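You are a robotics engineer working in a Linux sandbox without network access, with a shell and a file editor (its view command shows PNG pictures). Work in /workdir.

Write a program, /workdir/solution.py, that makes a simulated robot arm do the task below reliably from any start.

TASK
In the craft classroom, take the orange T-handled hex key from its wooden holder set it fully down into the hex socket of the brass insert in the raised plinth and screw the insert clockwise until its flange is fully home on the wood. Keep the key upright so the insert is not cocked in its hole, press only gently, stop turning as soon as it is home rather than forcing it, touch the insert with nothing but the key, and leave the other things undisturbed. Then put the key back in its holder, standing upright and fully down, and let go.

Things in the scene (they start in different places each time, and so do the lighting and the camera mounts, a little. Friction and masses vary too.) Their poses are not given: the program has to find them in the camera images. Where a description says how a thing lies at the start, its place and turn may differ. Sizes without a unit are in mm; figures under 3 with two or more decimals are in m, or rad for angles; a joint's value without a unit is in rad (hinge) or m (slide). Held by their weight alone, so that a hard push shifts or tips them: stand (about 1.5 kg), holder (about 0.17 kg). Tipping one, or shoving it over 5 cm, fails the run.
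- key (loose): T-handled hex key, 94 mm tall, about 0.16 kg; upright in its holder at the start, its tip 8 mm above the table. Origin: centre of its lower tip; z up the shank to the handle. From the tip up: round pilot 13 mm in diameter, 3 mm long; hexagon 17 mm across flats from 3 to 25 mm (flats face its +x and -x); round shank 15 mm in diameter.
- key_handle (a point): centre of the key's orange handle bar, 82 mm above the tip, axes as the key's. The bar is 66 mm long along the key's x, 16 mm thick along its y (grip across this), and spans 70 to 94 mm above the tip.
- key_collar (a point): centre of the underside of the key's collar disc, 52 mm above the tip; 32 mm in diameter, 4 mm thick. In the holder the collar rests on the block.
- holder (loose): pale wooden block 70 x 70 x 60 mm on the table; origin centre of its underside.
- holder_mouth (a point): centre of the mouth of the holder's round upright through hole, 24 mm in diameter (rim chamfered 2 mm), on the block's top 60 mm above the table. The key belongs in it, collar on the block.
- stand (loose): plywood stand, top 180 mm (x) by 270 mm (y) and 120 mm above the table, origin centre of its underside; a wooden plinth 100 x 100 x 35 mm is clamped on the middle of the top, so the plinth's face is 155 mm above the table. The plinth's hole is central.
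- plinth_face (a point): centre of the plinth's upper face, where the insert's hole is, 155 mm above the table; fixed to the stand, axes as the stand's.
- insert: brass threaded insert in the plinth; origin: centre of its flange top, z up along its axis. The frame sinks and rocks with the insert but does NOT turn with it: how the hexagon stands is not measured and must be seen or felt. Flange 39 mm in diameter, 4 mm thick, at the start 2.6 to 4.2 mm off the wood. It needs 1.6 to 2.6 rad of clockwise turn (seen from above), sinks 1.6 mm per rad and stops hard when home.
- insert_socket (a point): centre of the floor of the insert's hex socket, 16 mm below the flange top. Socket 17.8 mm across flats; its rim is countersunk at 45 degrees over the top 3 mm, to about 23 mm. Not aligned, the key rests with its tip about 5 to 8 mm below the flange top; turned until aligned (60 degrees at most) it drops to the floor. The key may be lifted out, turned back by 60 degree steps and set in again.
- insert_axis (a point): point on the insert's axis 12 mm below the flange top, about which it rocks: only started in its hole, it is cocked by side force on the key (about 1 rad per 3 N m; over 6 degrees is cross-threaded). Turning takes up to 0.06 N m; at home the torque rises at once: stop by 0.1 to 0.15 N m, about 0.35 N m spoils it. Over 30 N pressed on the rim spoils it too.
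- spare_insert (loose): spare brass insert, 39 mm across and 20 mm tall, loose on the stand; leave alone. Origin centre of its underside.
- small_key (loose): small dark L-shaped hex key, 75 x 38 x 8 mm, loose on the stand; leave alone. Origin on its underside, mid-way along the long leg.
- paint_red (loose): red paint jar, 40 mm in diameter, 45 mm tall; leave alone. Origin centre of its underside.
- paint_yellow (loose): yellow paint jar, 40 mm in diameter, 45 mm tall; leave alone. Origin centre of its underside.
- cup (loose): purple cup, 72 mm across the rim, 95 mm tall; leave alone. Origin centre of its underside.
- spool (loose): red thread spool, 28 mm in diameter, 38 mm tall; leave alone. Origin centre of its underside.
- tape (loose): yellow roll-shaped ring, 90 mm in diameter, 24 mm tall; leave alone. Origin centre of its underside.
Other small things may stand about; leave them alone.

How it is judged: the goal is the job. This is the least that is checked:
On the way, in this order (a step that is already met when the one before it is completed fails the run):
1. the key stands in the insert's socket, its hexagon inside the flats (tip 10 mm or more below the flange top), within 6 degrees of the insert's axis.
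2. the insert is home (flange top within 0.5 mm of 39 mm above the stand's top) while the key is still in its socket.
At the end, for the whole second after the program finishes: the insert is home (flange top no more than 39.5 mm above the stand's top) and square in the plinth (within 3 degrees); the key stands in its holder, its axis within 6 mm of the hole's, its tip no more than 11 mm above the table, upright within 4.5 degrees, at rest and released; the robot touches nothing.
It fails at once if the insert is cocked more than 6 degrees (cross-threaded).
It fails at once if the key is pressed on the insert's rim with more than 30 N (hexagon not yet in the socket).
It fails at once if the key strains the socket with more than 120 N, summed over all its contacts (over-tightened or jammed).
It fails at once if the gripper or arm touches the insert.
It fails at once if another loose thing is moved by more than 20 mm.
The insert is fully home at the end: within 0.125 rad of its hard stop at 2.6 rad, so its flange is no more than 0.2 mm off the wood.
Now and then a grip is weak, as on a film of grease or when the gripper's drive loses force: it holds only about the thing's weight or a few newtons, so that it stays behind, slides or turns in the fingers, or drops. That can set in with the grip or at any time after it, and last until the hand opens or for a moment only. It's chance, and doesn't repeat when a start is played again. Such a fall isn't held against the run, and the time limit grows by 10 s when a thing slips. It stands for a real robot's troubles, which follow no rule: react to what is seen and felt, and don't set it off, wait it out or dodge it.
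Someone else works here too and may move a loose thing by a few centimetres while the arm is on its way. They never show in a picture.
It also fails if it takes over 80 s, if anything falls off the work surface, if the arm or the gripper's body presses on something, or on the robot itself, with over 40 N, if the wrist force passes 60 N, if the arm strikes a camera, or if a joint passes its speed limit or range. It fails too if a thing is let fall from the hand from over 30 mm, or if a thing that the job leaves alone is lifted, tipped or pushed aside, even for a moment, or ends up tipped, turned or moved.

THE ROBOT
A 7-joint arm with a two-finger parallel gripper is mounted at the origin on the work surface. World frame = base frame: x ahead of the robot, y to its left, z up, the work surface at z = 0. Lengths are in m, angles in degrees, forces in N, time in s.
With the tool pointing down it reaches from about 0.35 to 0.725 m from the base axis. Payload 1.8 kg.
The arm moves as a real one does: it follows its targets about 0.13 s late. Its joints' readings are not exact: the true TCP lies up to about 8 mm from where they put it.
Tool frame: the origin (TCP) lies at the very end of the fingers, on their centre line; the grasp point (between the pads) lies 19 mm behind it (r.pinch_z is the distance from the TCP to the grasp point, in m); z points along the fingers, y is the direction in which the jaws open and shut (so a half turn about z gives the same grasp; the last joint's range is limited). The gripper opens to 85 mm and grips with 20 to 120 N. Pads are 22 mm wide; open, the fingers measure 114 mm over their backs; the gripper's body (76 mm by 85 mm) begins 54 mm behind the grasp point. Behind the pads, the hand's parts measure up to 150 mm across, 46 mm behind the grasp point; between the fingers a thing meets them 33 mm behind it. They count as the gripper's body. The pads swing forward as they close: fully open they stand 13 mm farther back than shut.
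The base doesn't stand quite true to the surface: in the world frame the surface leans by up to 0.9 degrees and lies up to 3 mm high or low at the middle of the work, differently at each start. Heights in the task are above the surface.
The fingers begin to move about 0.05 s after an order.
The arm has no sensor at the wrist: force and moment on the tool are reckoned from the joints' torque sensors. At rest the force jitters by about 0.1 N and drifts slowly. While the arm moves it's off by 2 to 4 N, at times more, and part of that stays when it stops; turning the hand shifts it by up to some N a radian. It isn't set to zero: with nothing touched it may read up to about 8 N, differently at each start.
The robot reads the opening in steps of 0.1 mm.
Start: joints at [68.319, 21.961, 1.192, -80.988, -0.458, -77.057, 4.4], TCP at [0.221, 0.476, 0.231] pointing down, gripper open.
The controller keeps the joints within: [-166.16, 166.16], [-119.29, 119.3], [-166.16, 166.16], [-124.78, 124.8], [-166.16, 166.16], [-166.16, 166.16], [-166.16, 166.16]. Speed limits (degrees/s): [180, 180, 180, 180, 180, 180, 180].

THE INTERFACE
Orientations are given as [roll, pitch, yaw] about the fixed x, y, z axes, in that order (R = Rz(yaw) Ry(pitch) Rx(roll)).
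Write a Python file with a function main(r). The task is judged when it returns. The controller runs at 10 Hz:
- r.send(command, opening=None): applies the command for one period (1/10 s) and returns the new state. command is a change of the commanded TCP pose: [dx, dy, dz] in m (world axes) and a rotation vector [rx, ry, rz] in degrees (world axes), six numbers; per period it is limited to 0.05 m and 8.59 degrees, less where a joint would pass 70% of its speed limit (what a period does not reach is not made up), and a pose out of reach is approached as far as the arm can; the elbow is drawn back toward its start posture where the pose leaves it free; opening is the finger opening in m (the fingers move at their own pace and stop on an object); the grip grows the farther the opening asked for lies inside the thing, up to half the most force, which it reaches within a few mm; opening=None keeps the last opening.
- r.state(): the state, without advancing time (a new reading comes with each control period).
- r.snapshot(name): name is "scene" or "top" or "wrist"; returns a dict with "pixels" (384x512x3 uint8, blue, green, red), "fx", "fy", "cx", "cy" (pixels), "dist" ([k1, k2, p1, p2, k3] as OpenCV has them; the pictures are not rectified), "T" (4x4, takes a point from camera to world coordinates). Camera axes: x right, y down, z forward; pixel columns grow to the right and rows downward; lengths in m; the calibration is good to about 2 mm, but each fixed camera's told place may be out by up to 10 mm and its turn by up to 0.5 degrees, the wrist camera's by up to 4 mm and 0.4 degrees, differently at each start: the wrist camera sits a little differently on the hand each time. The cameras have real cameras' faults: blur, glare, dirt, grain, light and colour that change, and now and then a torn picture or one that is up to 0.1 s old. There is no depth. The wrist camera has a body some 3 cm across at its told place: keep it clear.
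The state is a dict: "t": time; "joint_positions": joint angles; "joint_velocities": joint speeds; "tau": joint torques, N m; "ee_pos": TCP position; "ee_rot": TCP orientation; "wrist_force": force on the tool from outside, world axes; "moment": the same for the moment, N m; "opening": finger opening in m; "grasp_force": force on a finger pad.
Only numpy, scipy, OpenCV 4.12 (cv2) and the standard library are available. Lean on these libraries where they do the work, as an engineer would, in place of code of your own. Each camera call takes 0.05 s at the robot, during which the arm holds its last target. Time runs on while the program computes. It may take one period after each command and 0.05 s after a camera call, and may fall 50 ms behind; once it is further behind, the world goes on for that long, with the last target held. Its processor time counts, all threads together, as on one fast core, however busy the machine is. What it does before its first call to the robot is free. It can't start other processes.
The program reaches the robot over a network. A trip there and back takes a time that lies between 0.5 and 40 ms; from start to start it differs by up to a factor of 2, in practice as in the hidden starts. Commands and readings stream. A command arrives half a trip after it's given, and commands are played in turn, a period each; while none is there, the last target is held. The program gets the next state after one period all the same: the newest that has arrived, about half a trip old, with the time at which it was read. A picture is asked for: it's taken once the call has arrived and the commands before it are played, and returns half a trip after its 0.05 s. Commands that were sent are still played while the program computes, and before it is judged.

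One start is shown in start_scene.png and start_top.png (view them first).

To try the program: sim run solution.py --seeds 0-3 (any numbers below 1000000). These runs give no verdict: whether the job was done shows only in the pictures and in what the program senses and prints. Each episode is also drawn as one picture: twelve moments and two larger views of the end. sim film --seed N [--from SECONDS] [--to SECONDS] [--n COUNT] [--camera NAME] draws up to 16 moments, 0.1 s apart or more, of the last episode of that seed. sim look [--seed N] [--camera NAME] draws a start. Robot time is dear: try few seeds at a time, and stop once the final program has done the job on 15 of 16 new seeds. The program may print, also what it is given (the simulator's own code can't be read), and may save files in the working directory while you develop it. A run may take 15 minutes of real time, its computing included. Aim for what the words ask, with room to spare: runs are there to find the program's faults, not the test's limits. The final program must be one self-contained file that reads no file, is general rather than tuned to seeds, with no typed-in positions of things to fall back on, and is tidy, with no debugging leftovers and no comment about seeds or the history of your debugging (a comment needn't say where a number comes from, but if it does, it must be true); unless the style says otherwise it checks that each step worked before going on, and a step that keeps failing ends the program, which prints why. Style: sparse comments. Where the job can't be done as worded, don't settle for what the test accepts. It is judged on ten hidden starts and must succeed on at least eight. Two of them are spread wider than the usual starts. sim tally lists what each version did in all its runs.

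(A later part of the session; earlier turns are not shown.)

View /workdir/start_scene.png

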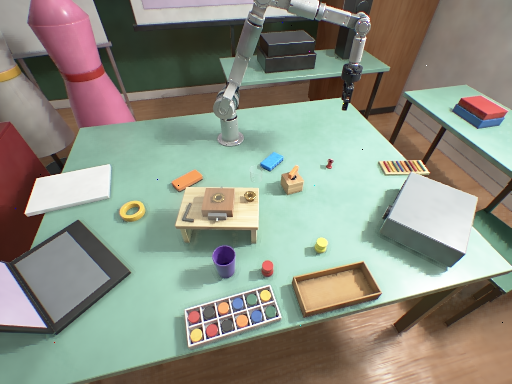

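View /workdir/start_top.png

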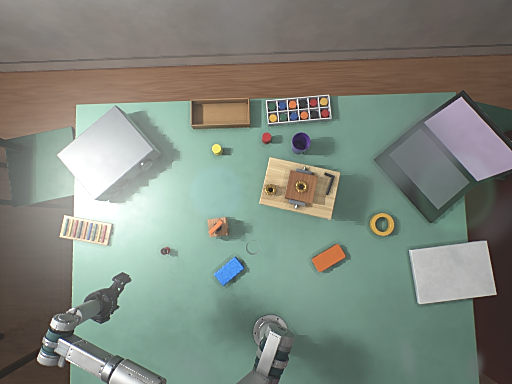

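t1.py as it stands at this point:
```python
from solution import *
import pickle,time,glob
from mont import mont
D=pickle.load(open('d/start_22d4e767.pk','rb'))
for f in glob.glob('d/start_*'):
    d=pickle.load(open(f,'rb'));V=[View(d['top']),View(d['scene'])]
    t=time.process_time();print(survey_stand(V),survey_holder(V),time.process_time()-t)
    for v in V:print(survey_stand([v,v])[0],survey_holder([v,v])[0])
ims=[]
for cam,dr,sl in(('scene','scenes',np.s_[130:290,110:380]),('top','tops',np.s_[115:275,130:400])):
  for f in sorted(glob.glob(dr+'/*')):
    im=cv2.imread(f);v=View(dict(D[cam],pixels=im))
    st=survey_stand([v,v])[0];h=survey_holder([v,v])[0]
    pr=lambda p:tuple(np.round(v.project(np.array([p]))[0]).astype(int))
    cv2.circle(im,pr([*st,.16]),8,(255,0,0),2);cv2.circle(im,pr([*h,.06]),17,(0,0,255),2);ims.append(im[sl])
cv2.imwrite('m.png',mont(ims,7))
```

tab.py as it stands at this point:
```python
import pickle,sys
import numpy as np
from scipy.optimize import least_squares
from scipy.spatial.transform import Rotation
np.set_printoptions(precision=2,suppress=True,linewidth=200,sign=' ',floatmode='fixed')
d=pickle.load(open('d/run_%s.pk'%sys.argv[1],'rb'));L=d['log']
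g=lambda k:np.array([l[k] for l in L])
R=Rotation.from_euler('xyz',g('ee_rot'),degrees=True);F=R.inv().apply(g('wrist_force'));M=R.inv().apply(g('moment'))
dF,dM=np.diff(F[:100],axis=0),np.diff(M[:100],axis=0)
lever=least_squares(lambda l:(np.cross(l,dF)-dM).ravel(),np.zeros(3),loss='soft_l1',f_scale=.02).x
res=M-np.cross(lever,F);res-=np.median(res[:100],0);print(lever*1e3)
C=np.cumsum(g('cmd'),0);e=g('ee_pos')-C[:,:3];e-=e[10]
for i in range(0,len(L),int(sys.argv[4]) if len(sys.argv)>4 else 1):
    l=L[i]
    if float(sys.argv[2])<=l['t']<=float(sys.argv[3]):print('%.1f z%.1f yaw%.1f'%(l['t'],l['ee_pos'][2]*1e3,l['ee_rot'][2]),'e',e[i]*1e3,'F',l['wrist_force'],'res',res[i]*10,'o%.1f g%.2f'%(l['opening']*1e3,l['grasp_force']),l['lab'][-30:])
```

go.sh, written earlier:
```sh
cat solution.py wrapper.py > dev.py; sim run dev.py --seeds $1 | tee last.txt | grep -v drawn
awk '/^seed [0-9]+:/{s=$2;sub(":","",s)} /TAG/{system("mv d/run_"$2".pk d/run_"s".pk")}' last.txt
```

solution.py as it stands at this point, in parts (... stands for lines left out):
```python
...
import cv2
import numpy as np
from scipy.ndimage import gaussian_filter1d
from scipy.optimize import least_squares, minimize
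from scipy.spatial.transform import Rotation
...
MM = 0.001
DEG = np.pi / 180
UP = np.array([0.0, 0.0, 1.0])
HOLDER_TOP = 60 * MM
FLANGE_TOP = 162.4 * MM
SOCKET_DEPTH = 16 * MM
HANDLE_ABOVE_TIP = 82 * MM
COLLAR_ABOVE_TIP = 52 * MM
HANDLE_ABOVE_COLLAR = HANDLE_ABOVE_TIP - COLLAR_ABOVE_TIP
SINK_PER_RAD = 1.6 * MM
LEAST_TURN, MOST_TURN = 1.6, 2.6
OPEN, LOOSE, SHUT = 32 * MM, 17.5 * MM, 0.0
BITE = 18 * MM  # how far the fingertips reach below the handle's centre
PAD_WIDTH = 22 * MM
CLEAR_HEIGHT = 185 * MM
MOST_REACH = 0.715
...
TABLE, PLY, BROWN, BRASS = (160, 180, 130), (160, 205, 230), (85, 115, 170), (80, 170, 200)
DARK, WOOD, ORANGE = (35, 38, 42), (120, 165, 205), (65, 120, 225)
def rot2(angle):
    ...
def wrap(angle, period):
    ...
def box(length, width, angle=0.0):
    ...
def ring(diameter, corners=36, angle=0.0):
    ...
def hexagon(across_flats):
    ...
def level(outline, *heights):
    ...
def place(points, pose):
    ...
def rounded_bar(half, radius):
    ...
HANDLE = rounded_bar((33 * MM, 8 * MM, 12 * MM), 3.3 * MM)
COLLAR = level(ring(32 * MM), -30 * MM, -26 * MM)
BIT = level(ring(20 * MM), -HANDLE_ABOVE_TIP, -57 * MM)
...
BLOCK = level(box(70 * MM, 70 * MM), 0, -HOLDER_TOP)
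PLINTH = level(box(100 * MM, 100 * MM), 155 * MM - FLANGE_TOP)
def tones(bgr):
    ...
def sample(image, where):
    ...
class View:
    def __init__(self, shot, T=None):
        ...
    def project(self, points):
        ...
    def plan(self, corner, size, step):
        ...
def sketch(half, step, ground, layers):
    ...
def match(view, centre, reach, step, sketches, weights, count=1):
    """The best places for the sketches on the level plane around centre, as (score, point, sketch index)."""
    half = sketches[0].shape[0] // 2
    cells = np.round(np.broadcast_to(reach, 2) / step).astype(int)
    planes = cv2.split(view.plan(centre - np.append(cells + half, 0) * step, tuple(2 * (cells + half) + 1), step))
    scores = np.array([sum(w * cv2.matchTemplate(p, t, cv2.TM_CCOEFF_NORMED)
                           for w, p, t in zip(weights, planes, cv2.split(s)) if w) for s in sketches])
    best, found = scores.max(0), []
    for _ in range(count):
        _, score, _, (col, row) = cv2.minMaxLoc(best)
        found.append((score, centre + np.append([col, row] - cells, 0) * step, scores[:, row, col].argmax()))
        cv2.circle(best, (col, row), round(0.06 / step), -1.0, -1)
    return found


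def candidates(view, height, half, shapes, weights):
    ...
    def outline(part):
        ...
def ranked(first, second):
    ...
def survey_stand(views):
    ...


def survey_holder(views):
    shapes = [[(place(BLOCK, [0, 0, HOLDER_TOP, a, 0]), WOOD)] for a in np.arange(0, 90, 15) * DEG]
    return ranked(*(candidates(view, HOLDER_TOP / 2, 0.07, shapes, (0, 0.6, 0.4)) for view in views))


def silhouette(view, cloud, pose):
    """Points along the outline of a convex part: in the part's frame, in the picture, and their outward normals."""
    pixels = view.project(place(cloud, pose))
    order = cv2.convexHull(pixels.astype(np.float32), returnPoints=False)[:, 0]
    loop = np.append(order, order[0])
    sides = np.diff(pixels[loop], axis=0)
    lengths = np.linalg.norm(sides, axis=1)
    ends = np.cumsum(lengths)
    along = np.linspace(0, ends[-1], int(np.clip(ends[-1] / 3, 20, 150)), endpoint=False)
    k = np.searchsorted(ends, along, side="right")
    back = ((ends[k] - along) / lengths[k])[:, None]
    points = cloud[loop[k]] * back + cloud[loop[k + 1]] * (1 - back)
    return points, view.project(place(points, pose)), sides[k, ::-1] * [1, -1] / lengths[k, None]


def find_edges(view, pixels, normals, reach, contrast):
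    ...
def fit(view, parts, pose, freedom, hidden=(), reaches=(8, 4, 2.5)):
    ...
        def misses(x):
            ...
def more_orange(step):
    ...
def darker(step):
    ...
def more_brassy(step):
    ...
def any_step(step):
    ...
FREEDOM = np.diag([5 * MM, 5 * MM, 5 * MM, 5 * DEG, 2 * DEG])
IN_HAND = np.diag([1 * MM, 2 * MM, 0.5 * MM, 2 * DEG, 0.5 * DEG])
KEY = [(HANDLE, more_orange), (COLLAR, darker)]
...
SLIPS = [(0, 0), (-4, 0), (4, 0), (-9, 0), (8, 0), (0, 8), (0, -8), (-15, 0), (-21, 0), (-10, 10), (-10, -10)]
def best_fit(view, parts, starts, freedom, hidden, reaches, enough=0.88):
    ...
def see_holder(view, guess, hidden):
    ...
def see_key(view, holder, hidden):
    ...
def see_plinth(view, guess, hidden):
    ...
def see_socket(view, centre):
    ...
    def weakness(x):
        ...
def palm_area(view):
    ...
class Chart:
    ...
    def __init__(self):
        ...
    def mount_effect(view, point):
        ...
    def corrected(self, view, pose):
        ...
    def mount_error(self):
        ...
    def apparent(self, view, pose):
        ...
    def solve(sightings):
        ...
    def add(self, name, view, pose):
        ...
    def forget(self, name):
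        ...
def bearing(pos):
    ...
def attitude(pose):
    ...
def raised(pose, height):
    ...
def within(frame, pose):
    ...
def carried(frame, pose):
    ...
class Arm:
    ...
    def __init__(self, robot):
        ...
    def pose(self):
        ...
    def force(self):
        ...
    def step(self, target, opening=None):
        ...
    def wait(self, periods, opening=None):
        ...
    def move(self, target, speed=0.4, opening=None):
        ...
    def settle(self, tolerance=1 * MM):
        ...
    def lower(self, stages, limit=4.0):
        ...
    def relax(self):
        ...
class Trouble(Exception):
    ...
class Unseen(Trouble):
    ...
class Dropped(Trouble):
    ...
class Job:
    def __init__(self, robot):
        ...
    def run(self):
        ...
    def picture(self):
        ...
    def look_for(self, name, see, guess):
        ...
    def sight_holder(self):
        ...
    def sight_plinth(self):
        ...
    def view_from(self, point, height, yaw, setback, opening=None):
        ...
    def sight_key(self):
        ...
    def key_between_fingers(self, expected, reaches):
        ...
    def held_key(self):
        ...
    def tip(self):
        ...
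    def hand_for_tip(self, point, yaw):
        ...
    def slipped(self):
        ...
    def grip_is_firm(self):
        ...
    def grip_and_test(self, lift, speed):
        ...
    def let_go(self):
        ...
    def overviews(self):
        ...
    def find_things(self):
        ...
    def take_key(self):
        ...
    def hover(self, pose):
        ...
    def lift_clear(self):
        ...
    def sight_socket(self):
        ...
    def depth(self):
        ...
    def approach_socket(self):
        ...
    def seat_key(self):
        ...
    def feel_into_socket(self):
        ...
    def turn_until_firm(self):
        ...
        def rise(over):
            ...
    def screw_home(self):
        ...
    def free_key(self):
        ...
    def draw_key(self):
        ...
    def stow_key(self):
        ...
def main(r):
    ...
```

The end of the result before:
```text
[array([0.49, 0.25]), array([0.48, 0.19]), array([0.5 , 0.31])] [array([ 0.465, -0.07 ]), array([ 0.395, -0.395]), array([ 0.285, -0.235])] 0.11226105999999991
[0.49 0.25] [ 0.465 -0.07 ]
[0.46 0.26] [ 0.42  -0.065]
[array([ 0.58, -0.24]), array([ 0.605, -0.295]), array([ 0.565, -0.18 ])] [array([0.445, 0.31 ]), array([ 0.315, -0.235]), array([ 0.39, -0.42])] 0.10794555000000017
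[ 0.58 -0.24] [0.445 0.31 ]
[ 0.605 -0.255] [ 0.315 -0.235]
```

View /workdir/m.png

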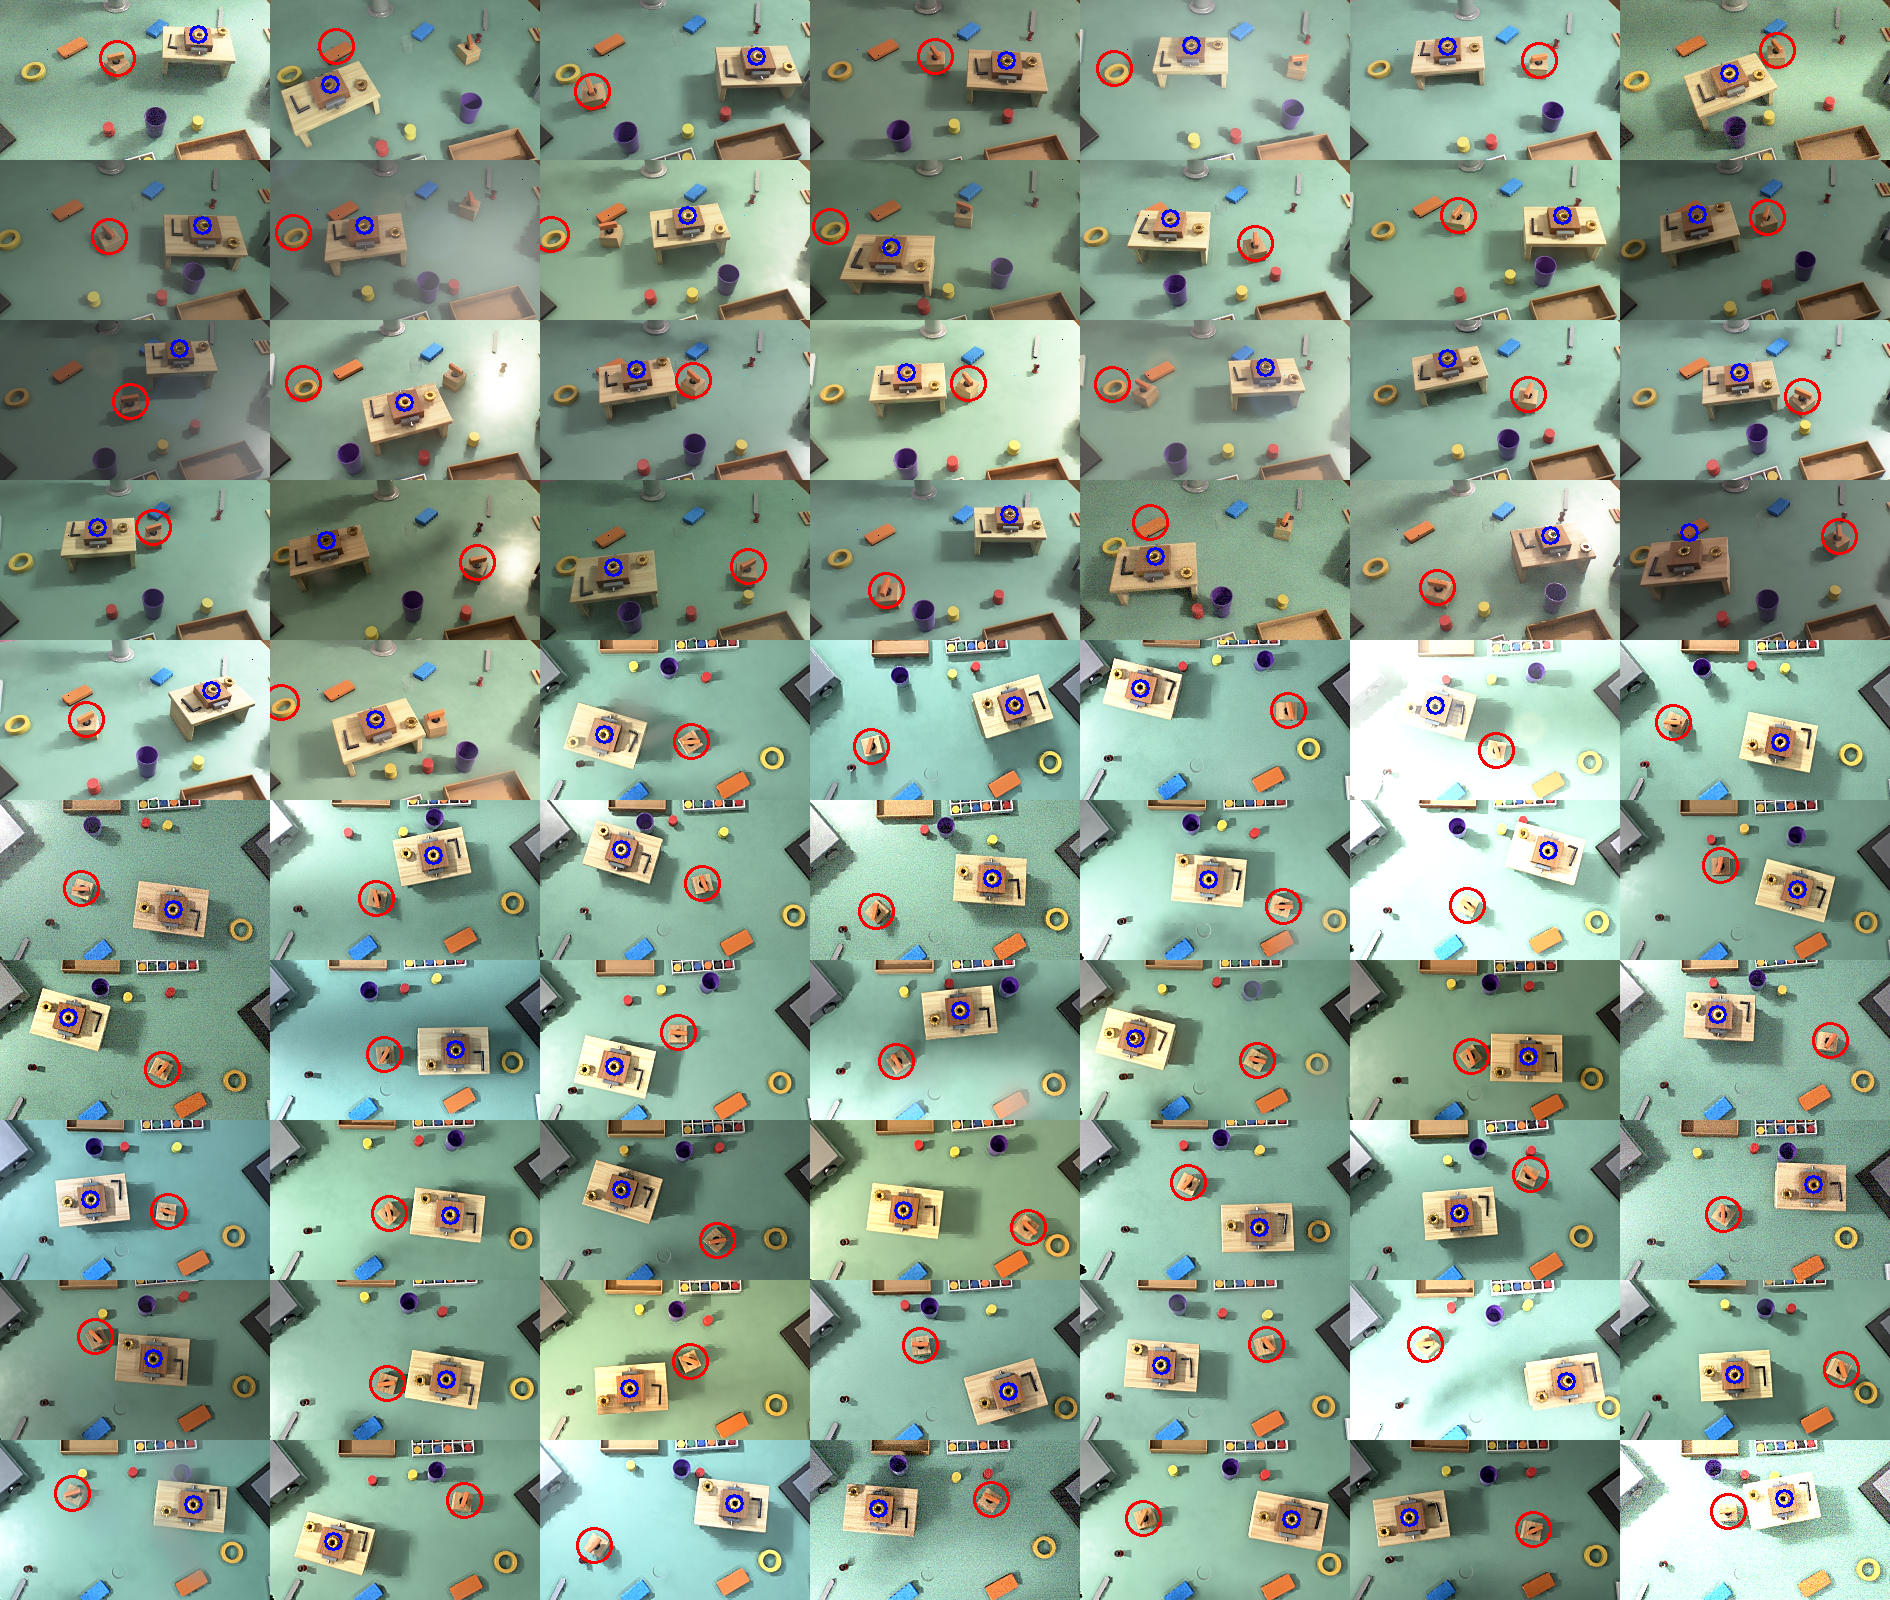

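```bash
cd /workdir; cat > ed.py <<'E'
s=open('solution.py').read()
def rep(a,b):
    global s
    assert a in s,a
    s=s.replace(a,b)
def sec(a,b,new):
    global s
    i=s.index(a);j=s.index(b,i);s=s[:i]+new+s[j:]
def save(): open('solution.py','w').write(s)
E
python3 - <<'E'
from ed import *
sec("    shapes = [[(place(BLOCK","\n\ndef silhouette",'''    shapes = [[(place(BLOCK, [0, 0, HOLDER_TOP, a, 0]), WOOD),
               (place(HANDLE, [0, 0, HOLDER_TOP + HANDLE_ABOVE_COLLAR, b, 0]), ORANGE)]
              for a in np.arange(0, 90, 22.5) * DEG for b in np.arange(0, 180, 45) * DEG]
    return ranked(*(candidates(view, 0.05, 0.08, shapes, (0, 0.6, 0.4)) for view in views))
''')
rep("round(0.06 / step), -1.0","3 * half // 4, -1.0")
save()
E
python3 t1.py; python3 -c "
import cv2;cv2.imwrite('m.png',cv2.imread('m.png'))"; sh go.sh 10-12
```

View /workdir/m.png

```text
[array([0.49, 0.25]), array([0.495, 0.13 ]), array([ 0.415, -0.255])] [array([ 0.465, -0.065]), array([ 0.41 , -0.385]), array([ 0.305, -0.225])] 0.13235995999999983
[0.49 0.25] [ 0.465 -0.065]
[0.46 0.26] [ 0.43  -0.065]
[array([ 0.58, -0.24]), array([0.53, 0.24]), array([ 0.47, -0.22])] [array([0.45 , 0.305]), array([ 0.335, -0.225]), array([ 0.28 , -0.205])] 0.12283782999999993
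[ 0.58 -0.24] [0.45  0.305]
[ 0.605 -0.255] [ 0.335 -0.225]
seed 10: stopped at 80.00 s: out of time (80.0 s, 0.76 s of it while the program computed)
  peaks (forces smoothed over 0.04 s; joint_speed as a share of its limit): {'wrist_N': 12.15, 'joint_speed': 0.42}
  printed:
    key seated 16.3 mm deep
    turned 2.48 rad: home at 0.11 N m
    the key caught in the holder: trying again
    the key caught in the holder: trying again
    the key caught in the holder: trying again
    TAG f99b0664
seed 11: ran (54.19 s, 0.59 s of it while the program computed)
  peaks (forces smoothed over 0.04 s; joint_speed as a share of its limit): {'wrist_N': 11.76, 'joint_speed': 0.42}
  printed:
    key seated 16.4 mm deep
    turned 2.50 rad: home at 0.12 N m
    done: the insert is home and the key is back in its holder
    TAG d1ff6770
seed 12: ran (55.39 s, 0.43 s of it while the program computed)
  peaks (forces smoothed over 0.04 s; joint_speed as a share of its limit): {'wrist_N': 8.73, 'joint_speed': 0.42}
  printed:
    key seated 14.7 mm deep
    turned 2.67 rad: home at 0.11 N m
    done: the insert is home and the key is back in its holder
    TAG 54ea0f58
3 run
```

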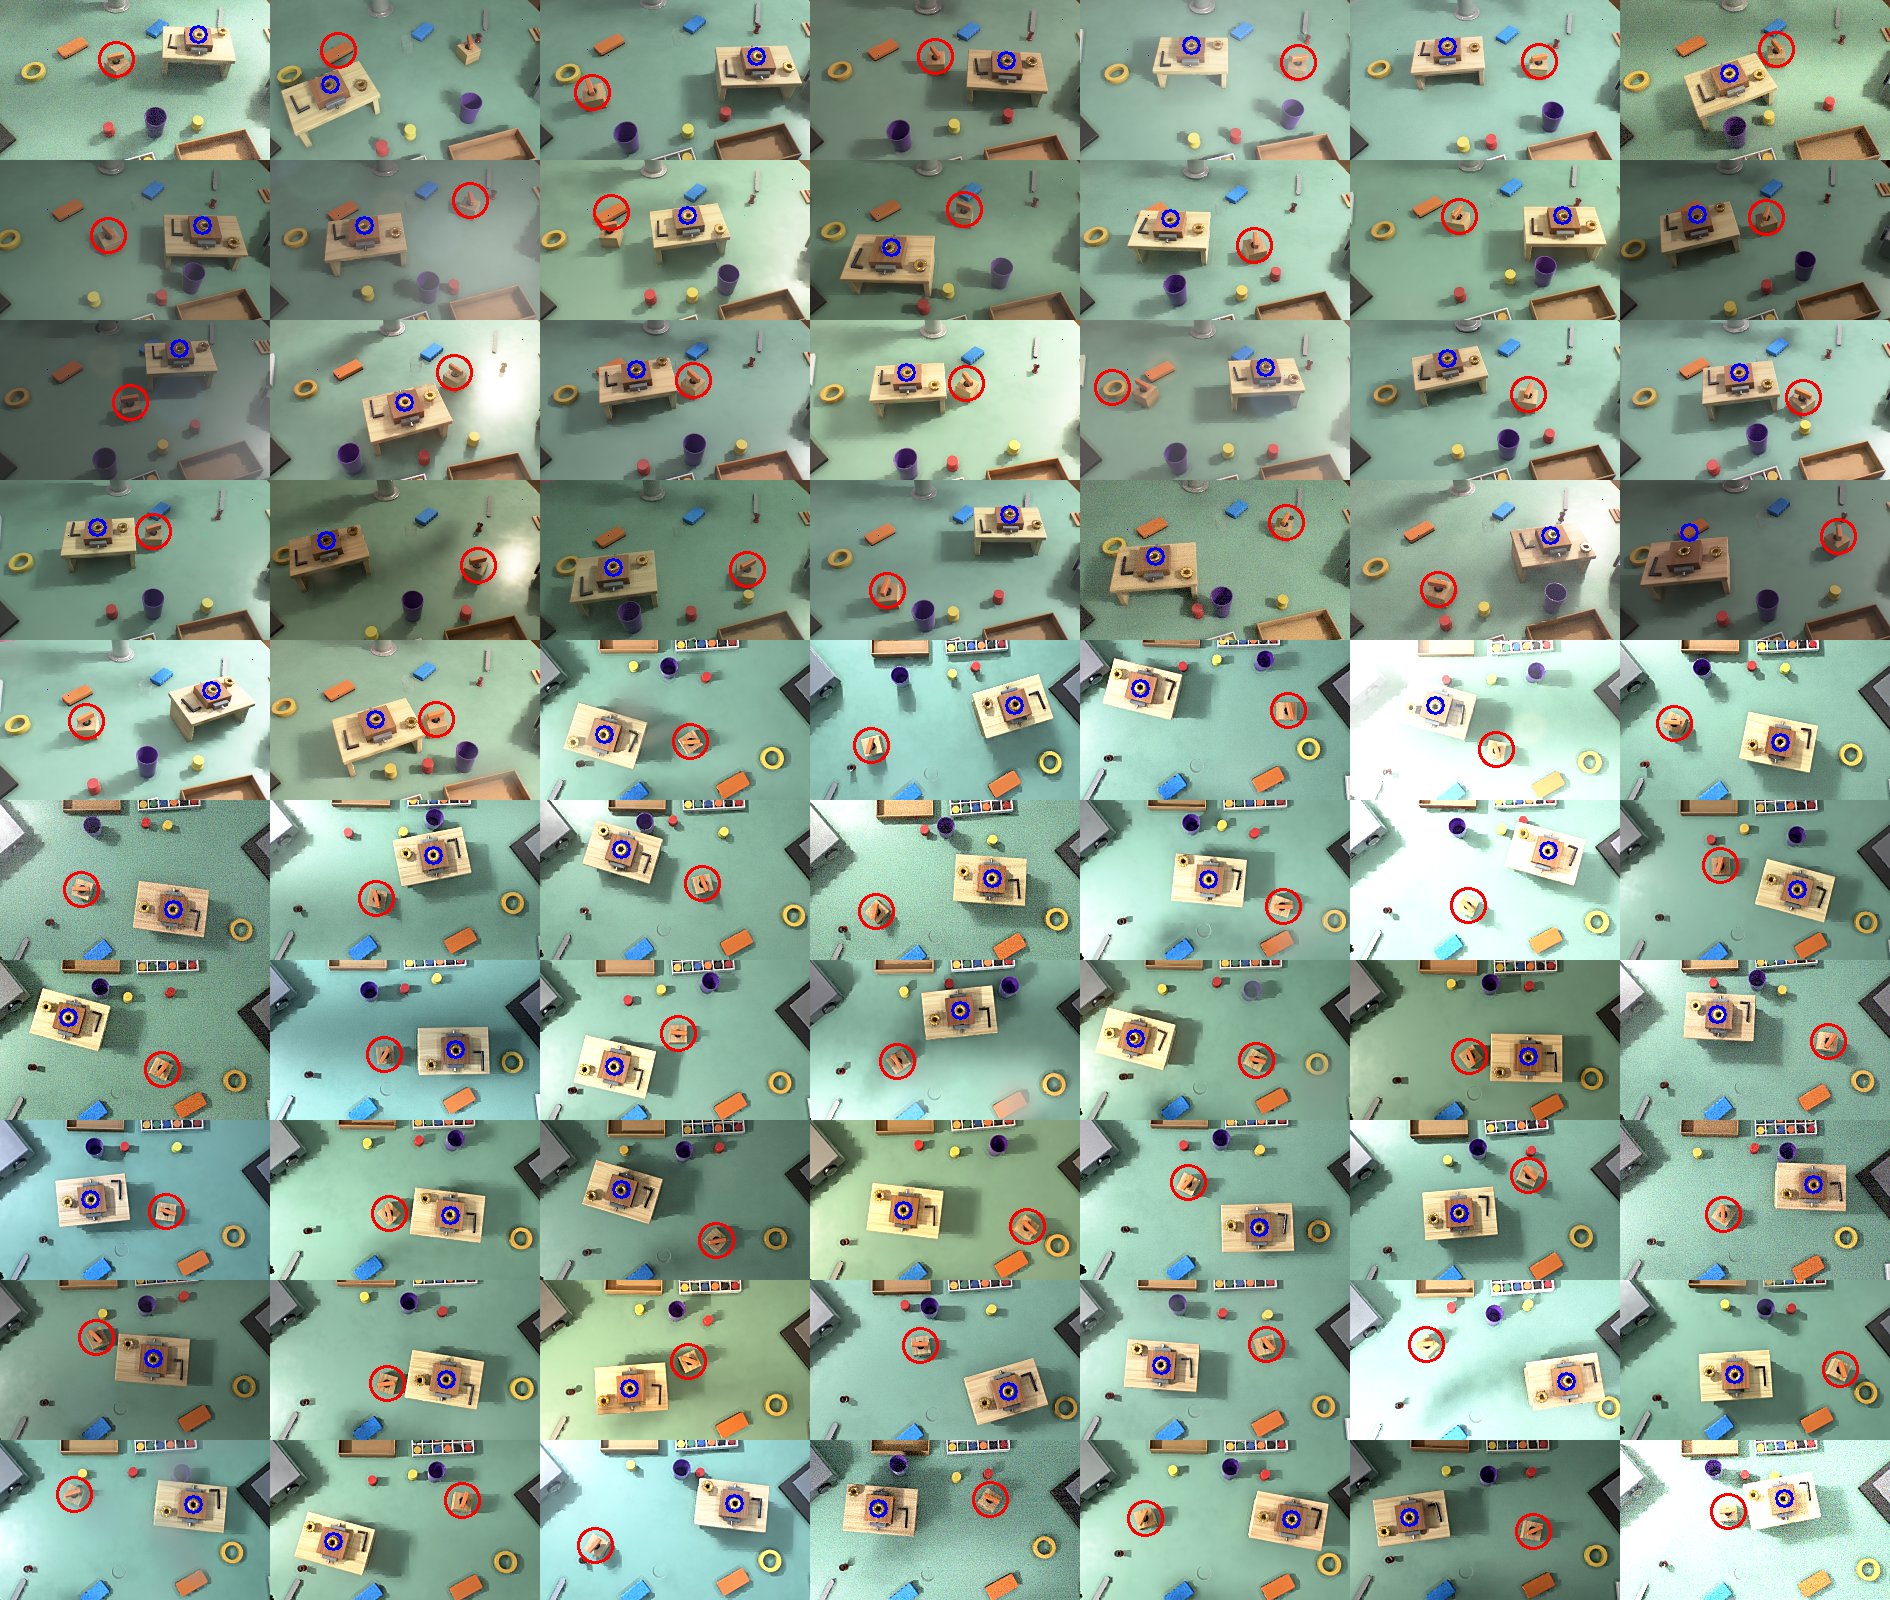

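```bash
cd /workdir; python3 show.py 10 36 66; python3 tab.py 10 51 58 2
```

View /workdir/m.png

View /workdir/pl0.png

```text
lever [-0.1169028   0.12930049 -0.09441638]
holder#0 raw [ 570.6 -295.9   52.7    1.1    0. ] est [ 570.6 -295.9   52.7] mount [-0.  0.  0.] cost 0.0 agree 0.95
holder#0 raw [ 562.2 -293.9   55.1    1.3    0. ] est [ 565.7 -296.8   54. ] mount [ 2.9 -2.1 -0.6] cost 3.2 agree 0.73
holder#0 raw [ 564.  -294.7   54.3    1.1    0. ] est [ 566.2 -296.8   53.3] mount [ 2.1 -1.3 -0.4] cost 7.5 agree 0.89
  t=12.4 inhand [ 0.2  0.3 14.7 -0.2  0. ] [0.79]
  t=13.3 slipped False [ 0.  -0.  18.1 -0.   0. ] [0.58, 0.71, 0.64, 0.75, 0.65, 0.66, 0.77, 0.55, 0.63, 0.32, 0.64, 0.61]
  t=15.1 slipped False [ 0.  -0.  18.1 -0.   0. ] [0.71, 0.83, 0.85, 0.91]
  t=18.5 slipped False [ 0.  -0.  18.1 -0.   0. ] [0.73, 0.9]
plinth#1 raw [626.7 273.1 158.4  78.4   0. ] est [628.2 276.7 158.2] mount [ 2.1 -1.3 -0.4] cost 7.5 agree 1.00
  t=20.0 slipped False [ 0.  -0.  18.1 -0.   0. ] [0.73, 0.92]
plinth#1 raw [625.4 273.9 158.   78.5   0. ] est [628.3 276.5 158. ] mount [ 2.  -1.3 -0.4] cost 7.9 agree 0.98
plinth#1 raw [625.6 273.6 158.   78.5   0. ] est [628.3 276.2 158.2] mount [ 1.8 -1.3 -0.4] cost 9.4 agree 0.99
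  t=21.3 slipped False [ 0.  -0.  18.1 -0.   0. ] [0.64, 0.88]
  t=25.3 slipped False [ 0.  -0.  18.1 -0.   0. ] [0.68, 0.93]
  t=39.7 inhand [ 5.   0.3 18.1  7.2  0. ] [0.87]
  t=41.7 inhand [ 1.7 -0.3 14.2 -0.2  2.9] [0.92]
  t=43.3 slipped False [ 4.  -0.  16.4 -0.   2.9] [0.88]
  t=45.5 slipped False [ 4.  -0.  16.4 -0.   2.9] [0.88]
holder#2 raw [ 564.2 -288.1   40.     1.     0. ] est [ 564.2 -292.5   39.7] mount [ 1.8 -1.3 -0.4] cost 9.4 agree 0.96
  t=48.1 slipped False [ 4.  -0.  16.4 -0.   2.9] [0.9]
holder#2 raw [ 565.2 -290.5   47.8    0.8    0. ] est [ 564.9 -293.6   45.2] mount [ 1.7 -1.3 -0.4] cost 15.0 agree 0.96
  t=49.7 slipped False [ 4.  -0.  16.4 -0.   2.9] [0.84]
  t=53.1 slipped False [ 4.  -0.  16.4 -0.   2.9] [0.93]
  t=55.9 slipped False [ 4.  -0.  16.4 -0.   2.9] [0.89]
holder#3 raw [ 559.8 -283.3   38.8    2.1    0. ] est [ 559.7 -287.8   38.4] mount [ 1.7 -1.3 -0.4] cost 15.0 agree 0.93
  t=57.2 slipped False [ 4.  -0.  16.4 -0.   2.9] [0.9]
holder#3 raw [ 561.7 -286.    48.3    1.5    0. ] est [ 561.1 -289.    45.3] mount [ 1.8 -1.1 -0.5] cost 23.3 agree 0.96
  t=59.3 slipped False [ 4.  -0.  16.4 -0.   2.9] [0.82]
  t=62.7 slipped False [ 4.  -0.  16.4 -0.   2.9] [0.88]
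  t=65.5 slipped False [ 4.  -0.  16.4 -0.   2.9] [0.9]
holder#4 raw [ 556.2 -278.3   40.     2.9    0. ] est [ 556.2 -282.7   39.7] mount [ 1.8 -1.1 -0.5] cost 23.3 agree 0.93
  t=66.5 slipped False [ 4.  -0.  16.4 -0.   2.9] [0.91]
holder#4 raw [ 557.8 -281.5   48.6    2.2    0. ] est [ 557.3 -284.3   45.9] mount [ 1.6 -0.9 -0.6] cost 30.7 agree 0.97
  t=68.6 slipped False [ 4.  -0.  16.4 -0.   2.9] [0.83]
  t=72.1 slipped False [ 4.  -0.  16.4 -0.   2.9] [0.87]
  t=74.9 slipped False [ 4.  -0.  16.4 -0.   2.9] [0.87]
holder#5 raw [ 552.1 -273.5   40.1    3.8    0. ] est [ 552.1 -278.1   39.9] mount [ 1.6 -0.9 -0.6] cost 30.7 agree 0.90
  t=75.6 slipped False [ 4.  -0.  16.4 -0.   2.9] [0.9]
holder#5 raw [ 553.8 -276.7   48.8    3.1    0. ] est [ 553.2 -279.6   46.1] mount [ 1.6 -0.7 -0.6] cost 38.0 agree 0.98
  t=77.7 slipped False [ 4.  -0.  16.4 -0.   2.9] [0.81]
[-116.90  129.30  -94.42]
51.2 z109.0 yaw-39.0 e [-0.45 -0.99  1.62] F [ 3.46  3.88  0.32] res [-2.20 -0.95  0.58] o15.0 g61.07 run/stow_key/lower/step
51.4 z106.7 yaw-39.0 e [-0.41 -0.90  1.64] F [ 3.24  4.26  3.50] res [-2.10 -0.92  0.51] o15.0 g61.07 run/stow_key/lower/step
51.6 z104.3 yaw-39.0 e [-0.44 -0.97  1.63] F [ 4.18  5.68  3.52] res [-2.21 -1.18  0.33] o15.0 g61.07 run/stow_key/lower/step
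51.8 z100.8 yaw-39.0 e [-0.40 -1.06  3.96] F [ 3.05  5.22  3.82] res [-2.17 -0.79  0.71] o15.0 g61.07 run/stow_key/lower/step
52.0 z95.0 yaw-38.9 e [-0.30 -0.67  4.03] F [ 4.33  3.63  3.80] res [-2.56 -1.18  0.65] o15.0 g61.07 run/stow_key/lower/step
52.2 z89.2 yaw-38.9 e [ 0.00 -0.05  4.03] F [ 5.45  3.54  2.73] res [-2.19 -1.29  0.31] o15.0 g61.07 run/stow_key/lower/step
52.4 z83.3 yaw-38.9 e [ 0.14  0.17  4.05] F [ 3.94  3.95  2.48] res [-2.23 -1.01  0.71] o15.0 g61.07 run/stow_key/lower/step
52.6 z77.5 yaw-38.9 e [ 0.22  0.30  4.03] F [ 2.72  4.24  3.67] res [-2.27 -1.10  0.59] o15.0 g61.07 run/stow_key/lower/step
52.8 z71.6 yaw-38.9 e [ 0.28  0.43  3.99] F [ 3.52  5.66  3.72] res [-2.44 -1.45  0.52] o15.0 g61.07 run/stow_key/lower/step
53.0 z68.7 yaw-38.7 e [ 1.12 -0.06  4.01] F [  1.97   7.20  12.49] res [11.04  4.31 -1.53] o15.0 g62.25 run/stow_key/lower/wait/step
53.3 z68.6 yaw-38.5 e [ 1.76 -0.27  3.59] F [  2.71   6.97  14.04] res [11.69  5.33 -1.41] o15.0 g62.43 run/stow_key/move/step
53.5 z68.6 yaw-38.5 e [ 1.73 -0.26 -1.10] F [  3.06   7.10  13.97] res [11.86  6.73 -0.92] o15.0 g62.42 run/stow_key/move/step
53.7 z68.9 yaw-38.6 e [ 0.76  0.73 -9.90] F [ 4.52  4.24  4.14] res [ 0.76  3.01  1.75] o15.0 g61.50 run/stow_key/move/step
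53.9 z77.3 yaw-38.8 e [ -2.10   1.67 -10.86] F [ 3.62  5.90 -0.27] res [-1.65 -1.93 -0.17] o15.0 g61.03 run/stow_key/move/step
54.1 z89.5 yaw-38.9 e [-0.41  1.02 -8.01] F [ 3.07  5.94  0.13] res [-1.66 -1.78  0.13] o15.0 g61.03 run/stow_key/move/step
54.3 z99.9 yaw-38.9 e [-0.07  0.41 -6.65] F [ 4.52  6.62  0.19] res [-1.46 -1.87  0.07] o15.0 g61.03 run/stow_key/move/step
54.5 z108.1 yaw-39.0 e [-0.00  0.15 -3.16] F [ 2.04  4.80 -0.43] res [-1.39 -2.19 -0.02] o15.0 g61.03 run/stow_key/move/step
54.7 z111.3 yaw-38.9 e [ 0.07  0.23 -2.02] F [ 2.22  4.75  0.21] res [-1.66 -2.23 -0.04] o15.0 g61.03 /stow_key/lift_clear/move/step
54.9 z117.5 yaw-38.9 e [ -0.19   0.37 -15.60] F [ 4.62  7.19 -0.10] res [-2.84 -2.90  0.11] o15.0 g61.03 /stow_key/lift_clear/move/step
55.1 z144.4 yaw-38.9 e [  0.11  -0.02 -26.76] F [ 2.97  6.25  0.24] res [-2.09 -2.38  0.18] o15.0 g61.03 /stow_key/lift_clear/move/step
55.3 z183.1 yaw-38.9 e [  0.36  -0.21 -27.70] F [ 3.04  5.12  1.81] res [-2.04 -2.35  0.09] o15.0 g61.03 /stow_key/lift_clear/move/step
55.5 z221.5 yaw-38.9 e [  0.38  -0.32 -20.64] F [ 3.88  4.24  0.40] res [-1.49 -1.89 -0.01] o15.0 g61.03 /stow_key/lift_clear/move/step
55.7 z245.9 yaw-38.9 e [ 0.21 -0.40 -4.53] F [ 2.12  5.96 -0.40] res [-0.93 -1.14  0.21] o15.0 g61.02 /stow_key/lift_clear/move/step
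55.9 z250.1 yaw-38.9 e [ 0.01  0.14 -0.27] F [ 2.94  5.58  1.10] res [-1.65 -2.15  0.23] o15.0 g61.02 /stow_key/lift_clear/wait/step
56.1 z252.3 yaw-38.9 e [-0.82  0.83  1.86] F [ 4.23  4.93  2.00] res [-2.36 -2.87  0.14] o15.0 g61.02 n/stow_key/view_from/move/step
56.3 z252.4 yaw-38.8 e [ 0.08  2.75  2.00] F [ 4.88  4.64  0.83] res [-1.79 -2.04 -0.23] o15.0 g60.97 n/stow_key/view_from/move/step
56.5 z250.8 yaw-38.9 e [-0.16 -0.15  0.36] F [ 3.44  6.83  1.21] res [-1.58 -1.51  0.12] o15.0 g60.93 key/view_from/settle/wait/step
56.7 z250.7 yaw-39.2 e [-1.60 -3.22  0.24] F [ 2.28  5.37  1.81] res [-3.08 -1.20  1.22] o15.0 g60.92 key/view_from/settle/wait/step
56.9 z250.6 yaw-39.0 e [-0.41 -0.95  0.16] F [ 1.44  4.88  1.02] res [-1.84 -1.87  0.06] o15.0 g60.92 key/view_from/settle/wait/step
57.1 z250.6 yaw-38.9 e [ 0.40  0.57  0.13] F [ 3.23  4.16  1.94] res [-1.42 -1.68  0.02] o15.0 g60.93 key/view_from/settle/wait/step
57.5 z250.5 yaw-38.8 e [ 1.40  0.53  0.13] F [ 2.51  5.29  1.42] res [-1.81 -1.80  0.09] o15.0 g60.93 run/stow_key/hover/move/step
57.7 z248.0 yaw-38.9 e [ 5.72 -4.12 -2.39] F [ 4.13  5.18  0.97] res [-1.48 -1.88  0.19] o15.0 g60.92 run/stow_key/hover/move/step
57.9 z249.5 yaw-39.1 e [ 0.41 -4.75 -0.90] F [ 3.62  4.62  1.17] res [-2.82 -2.36  0.19] o15.0 g60.92 run/stow_key/hover/move/step
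```

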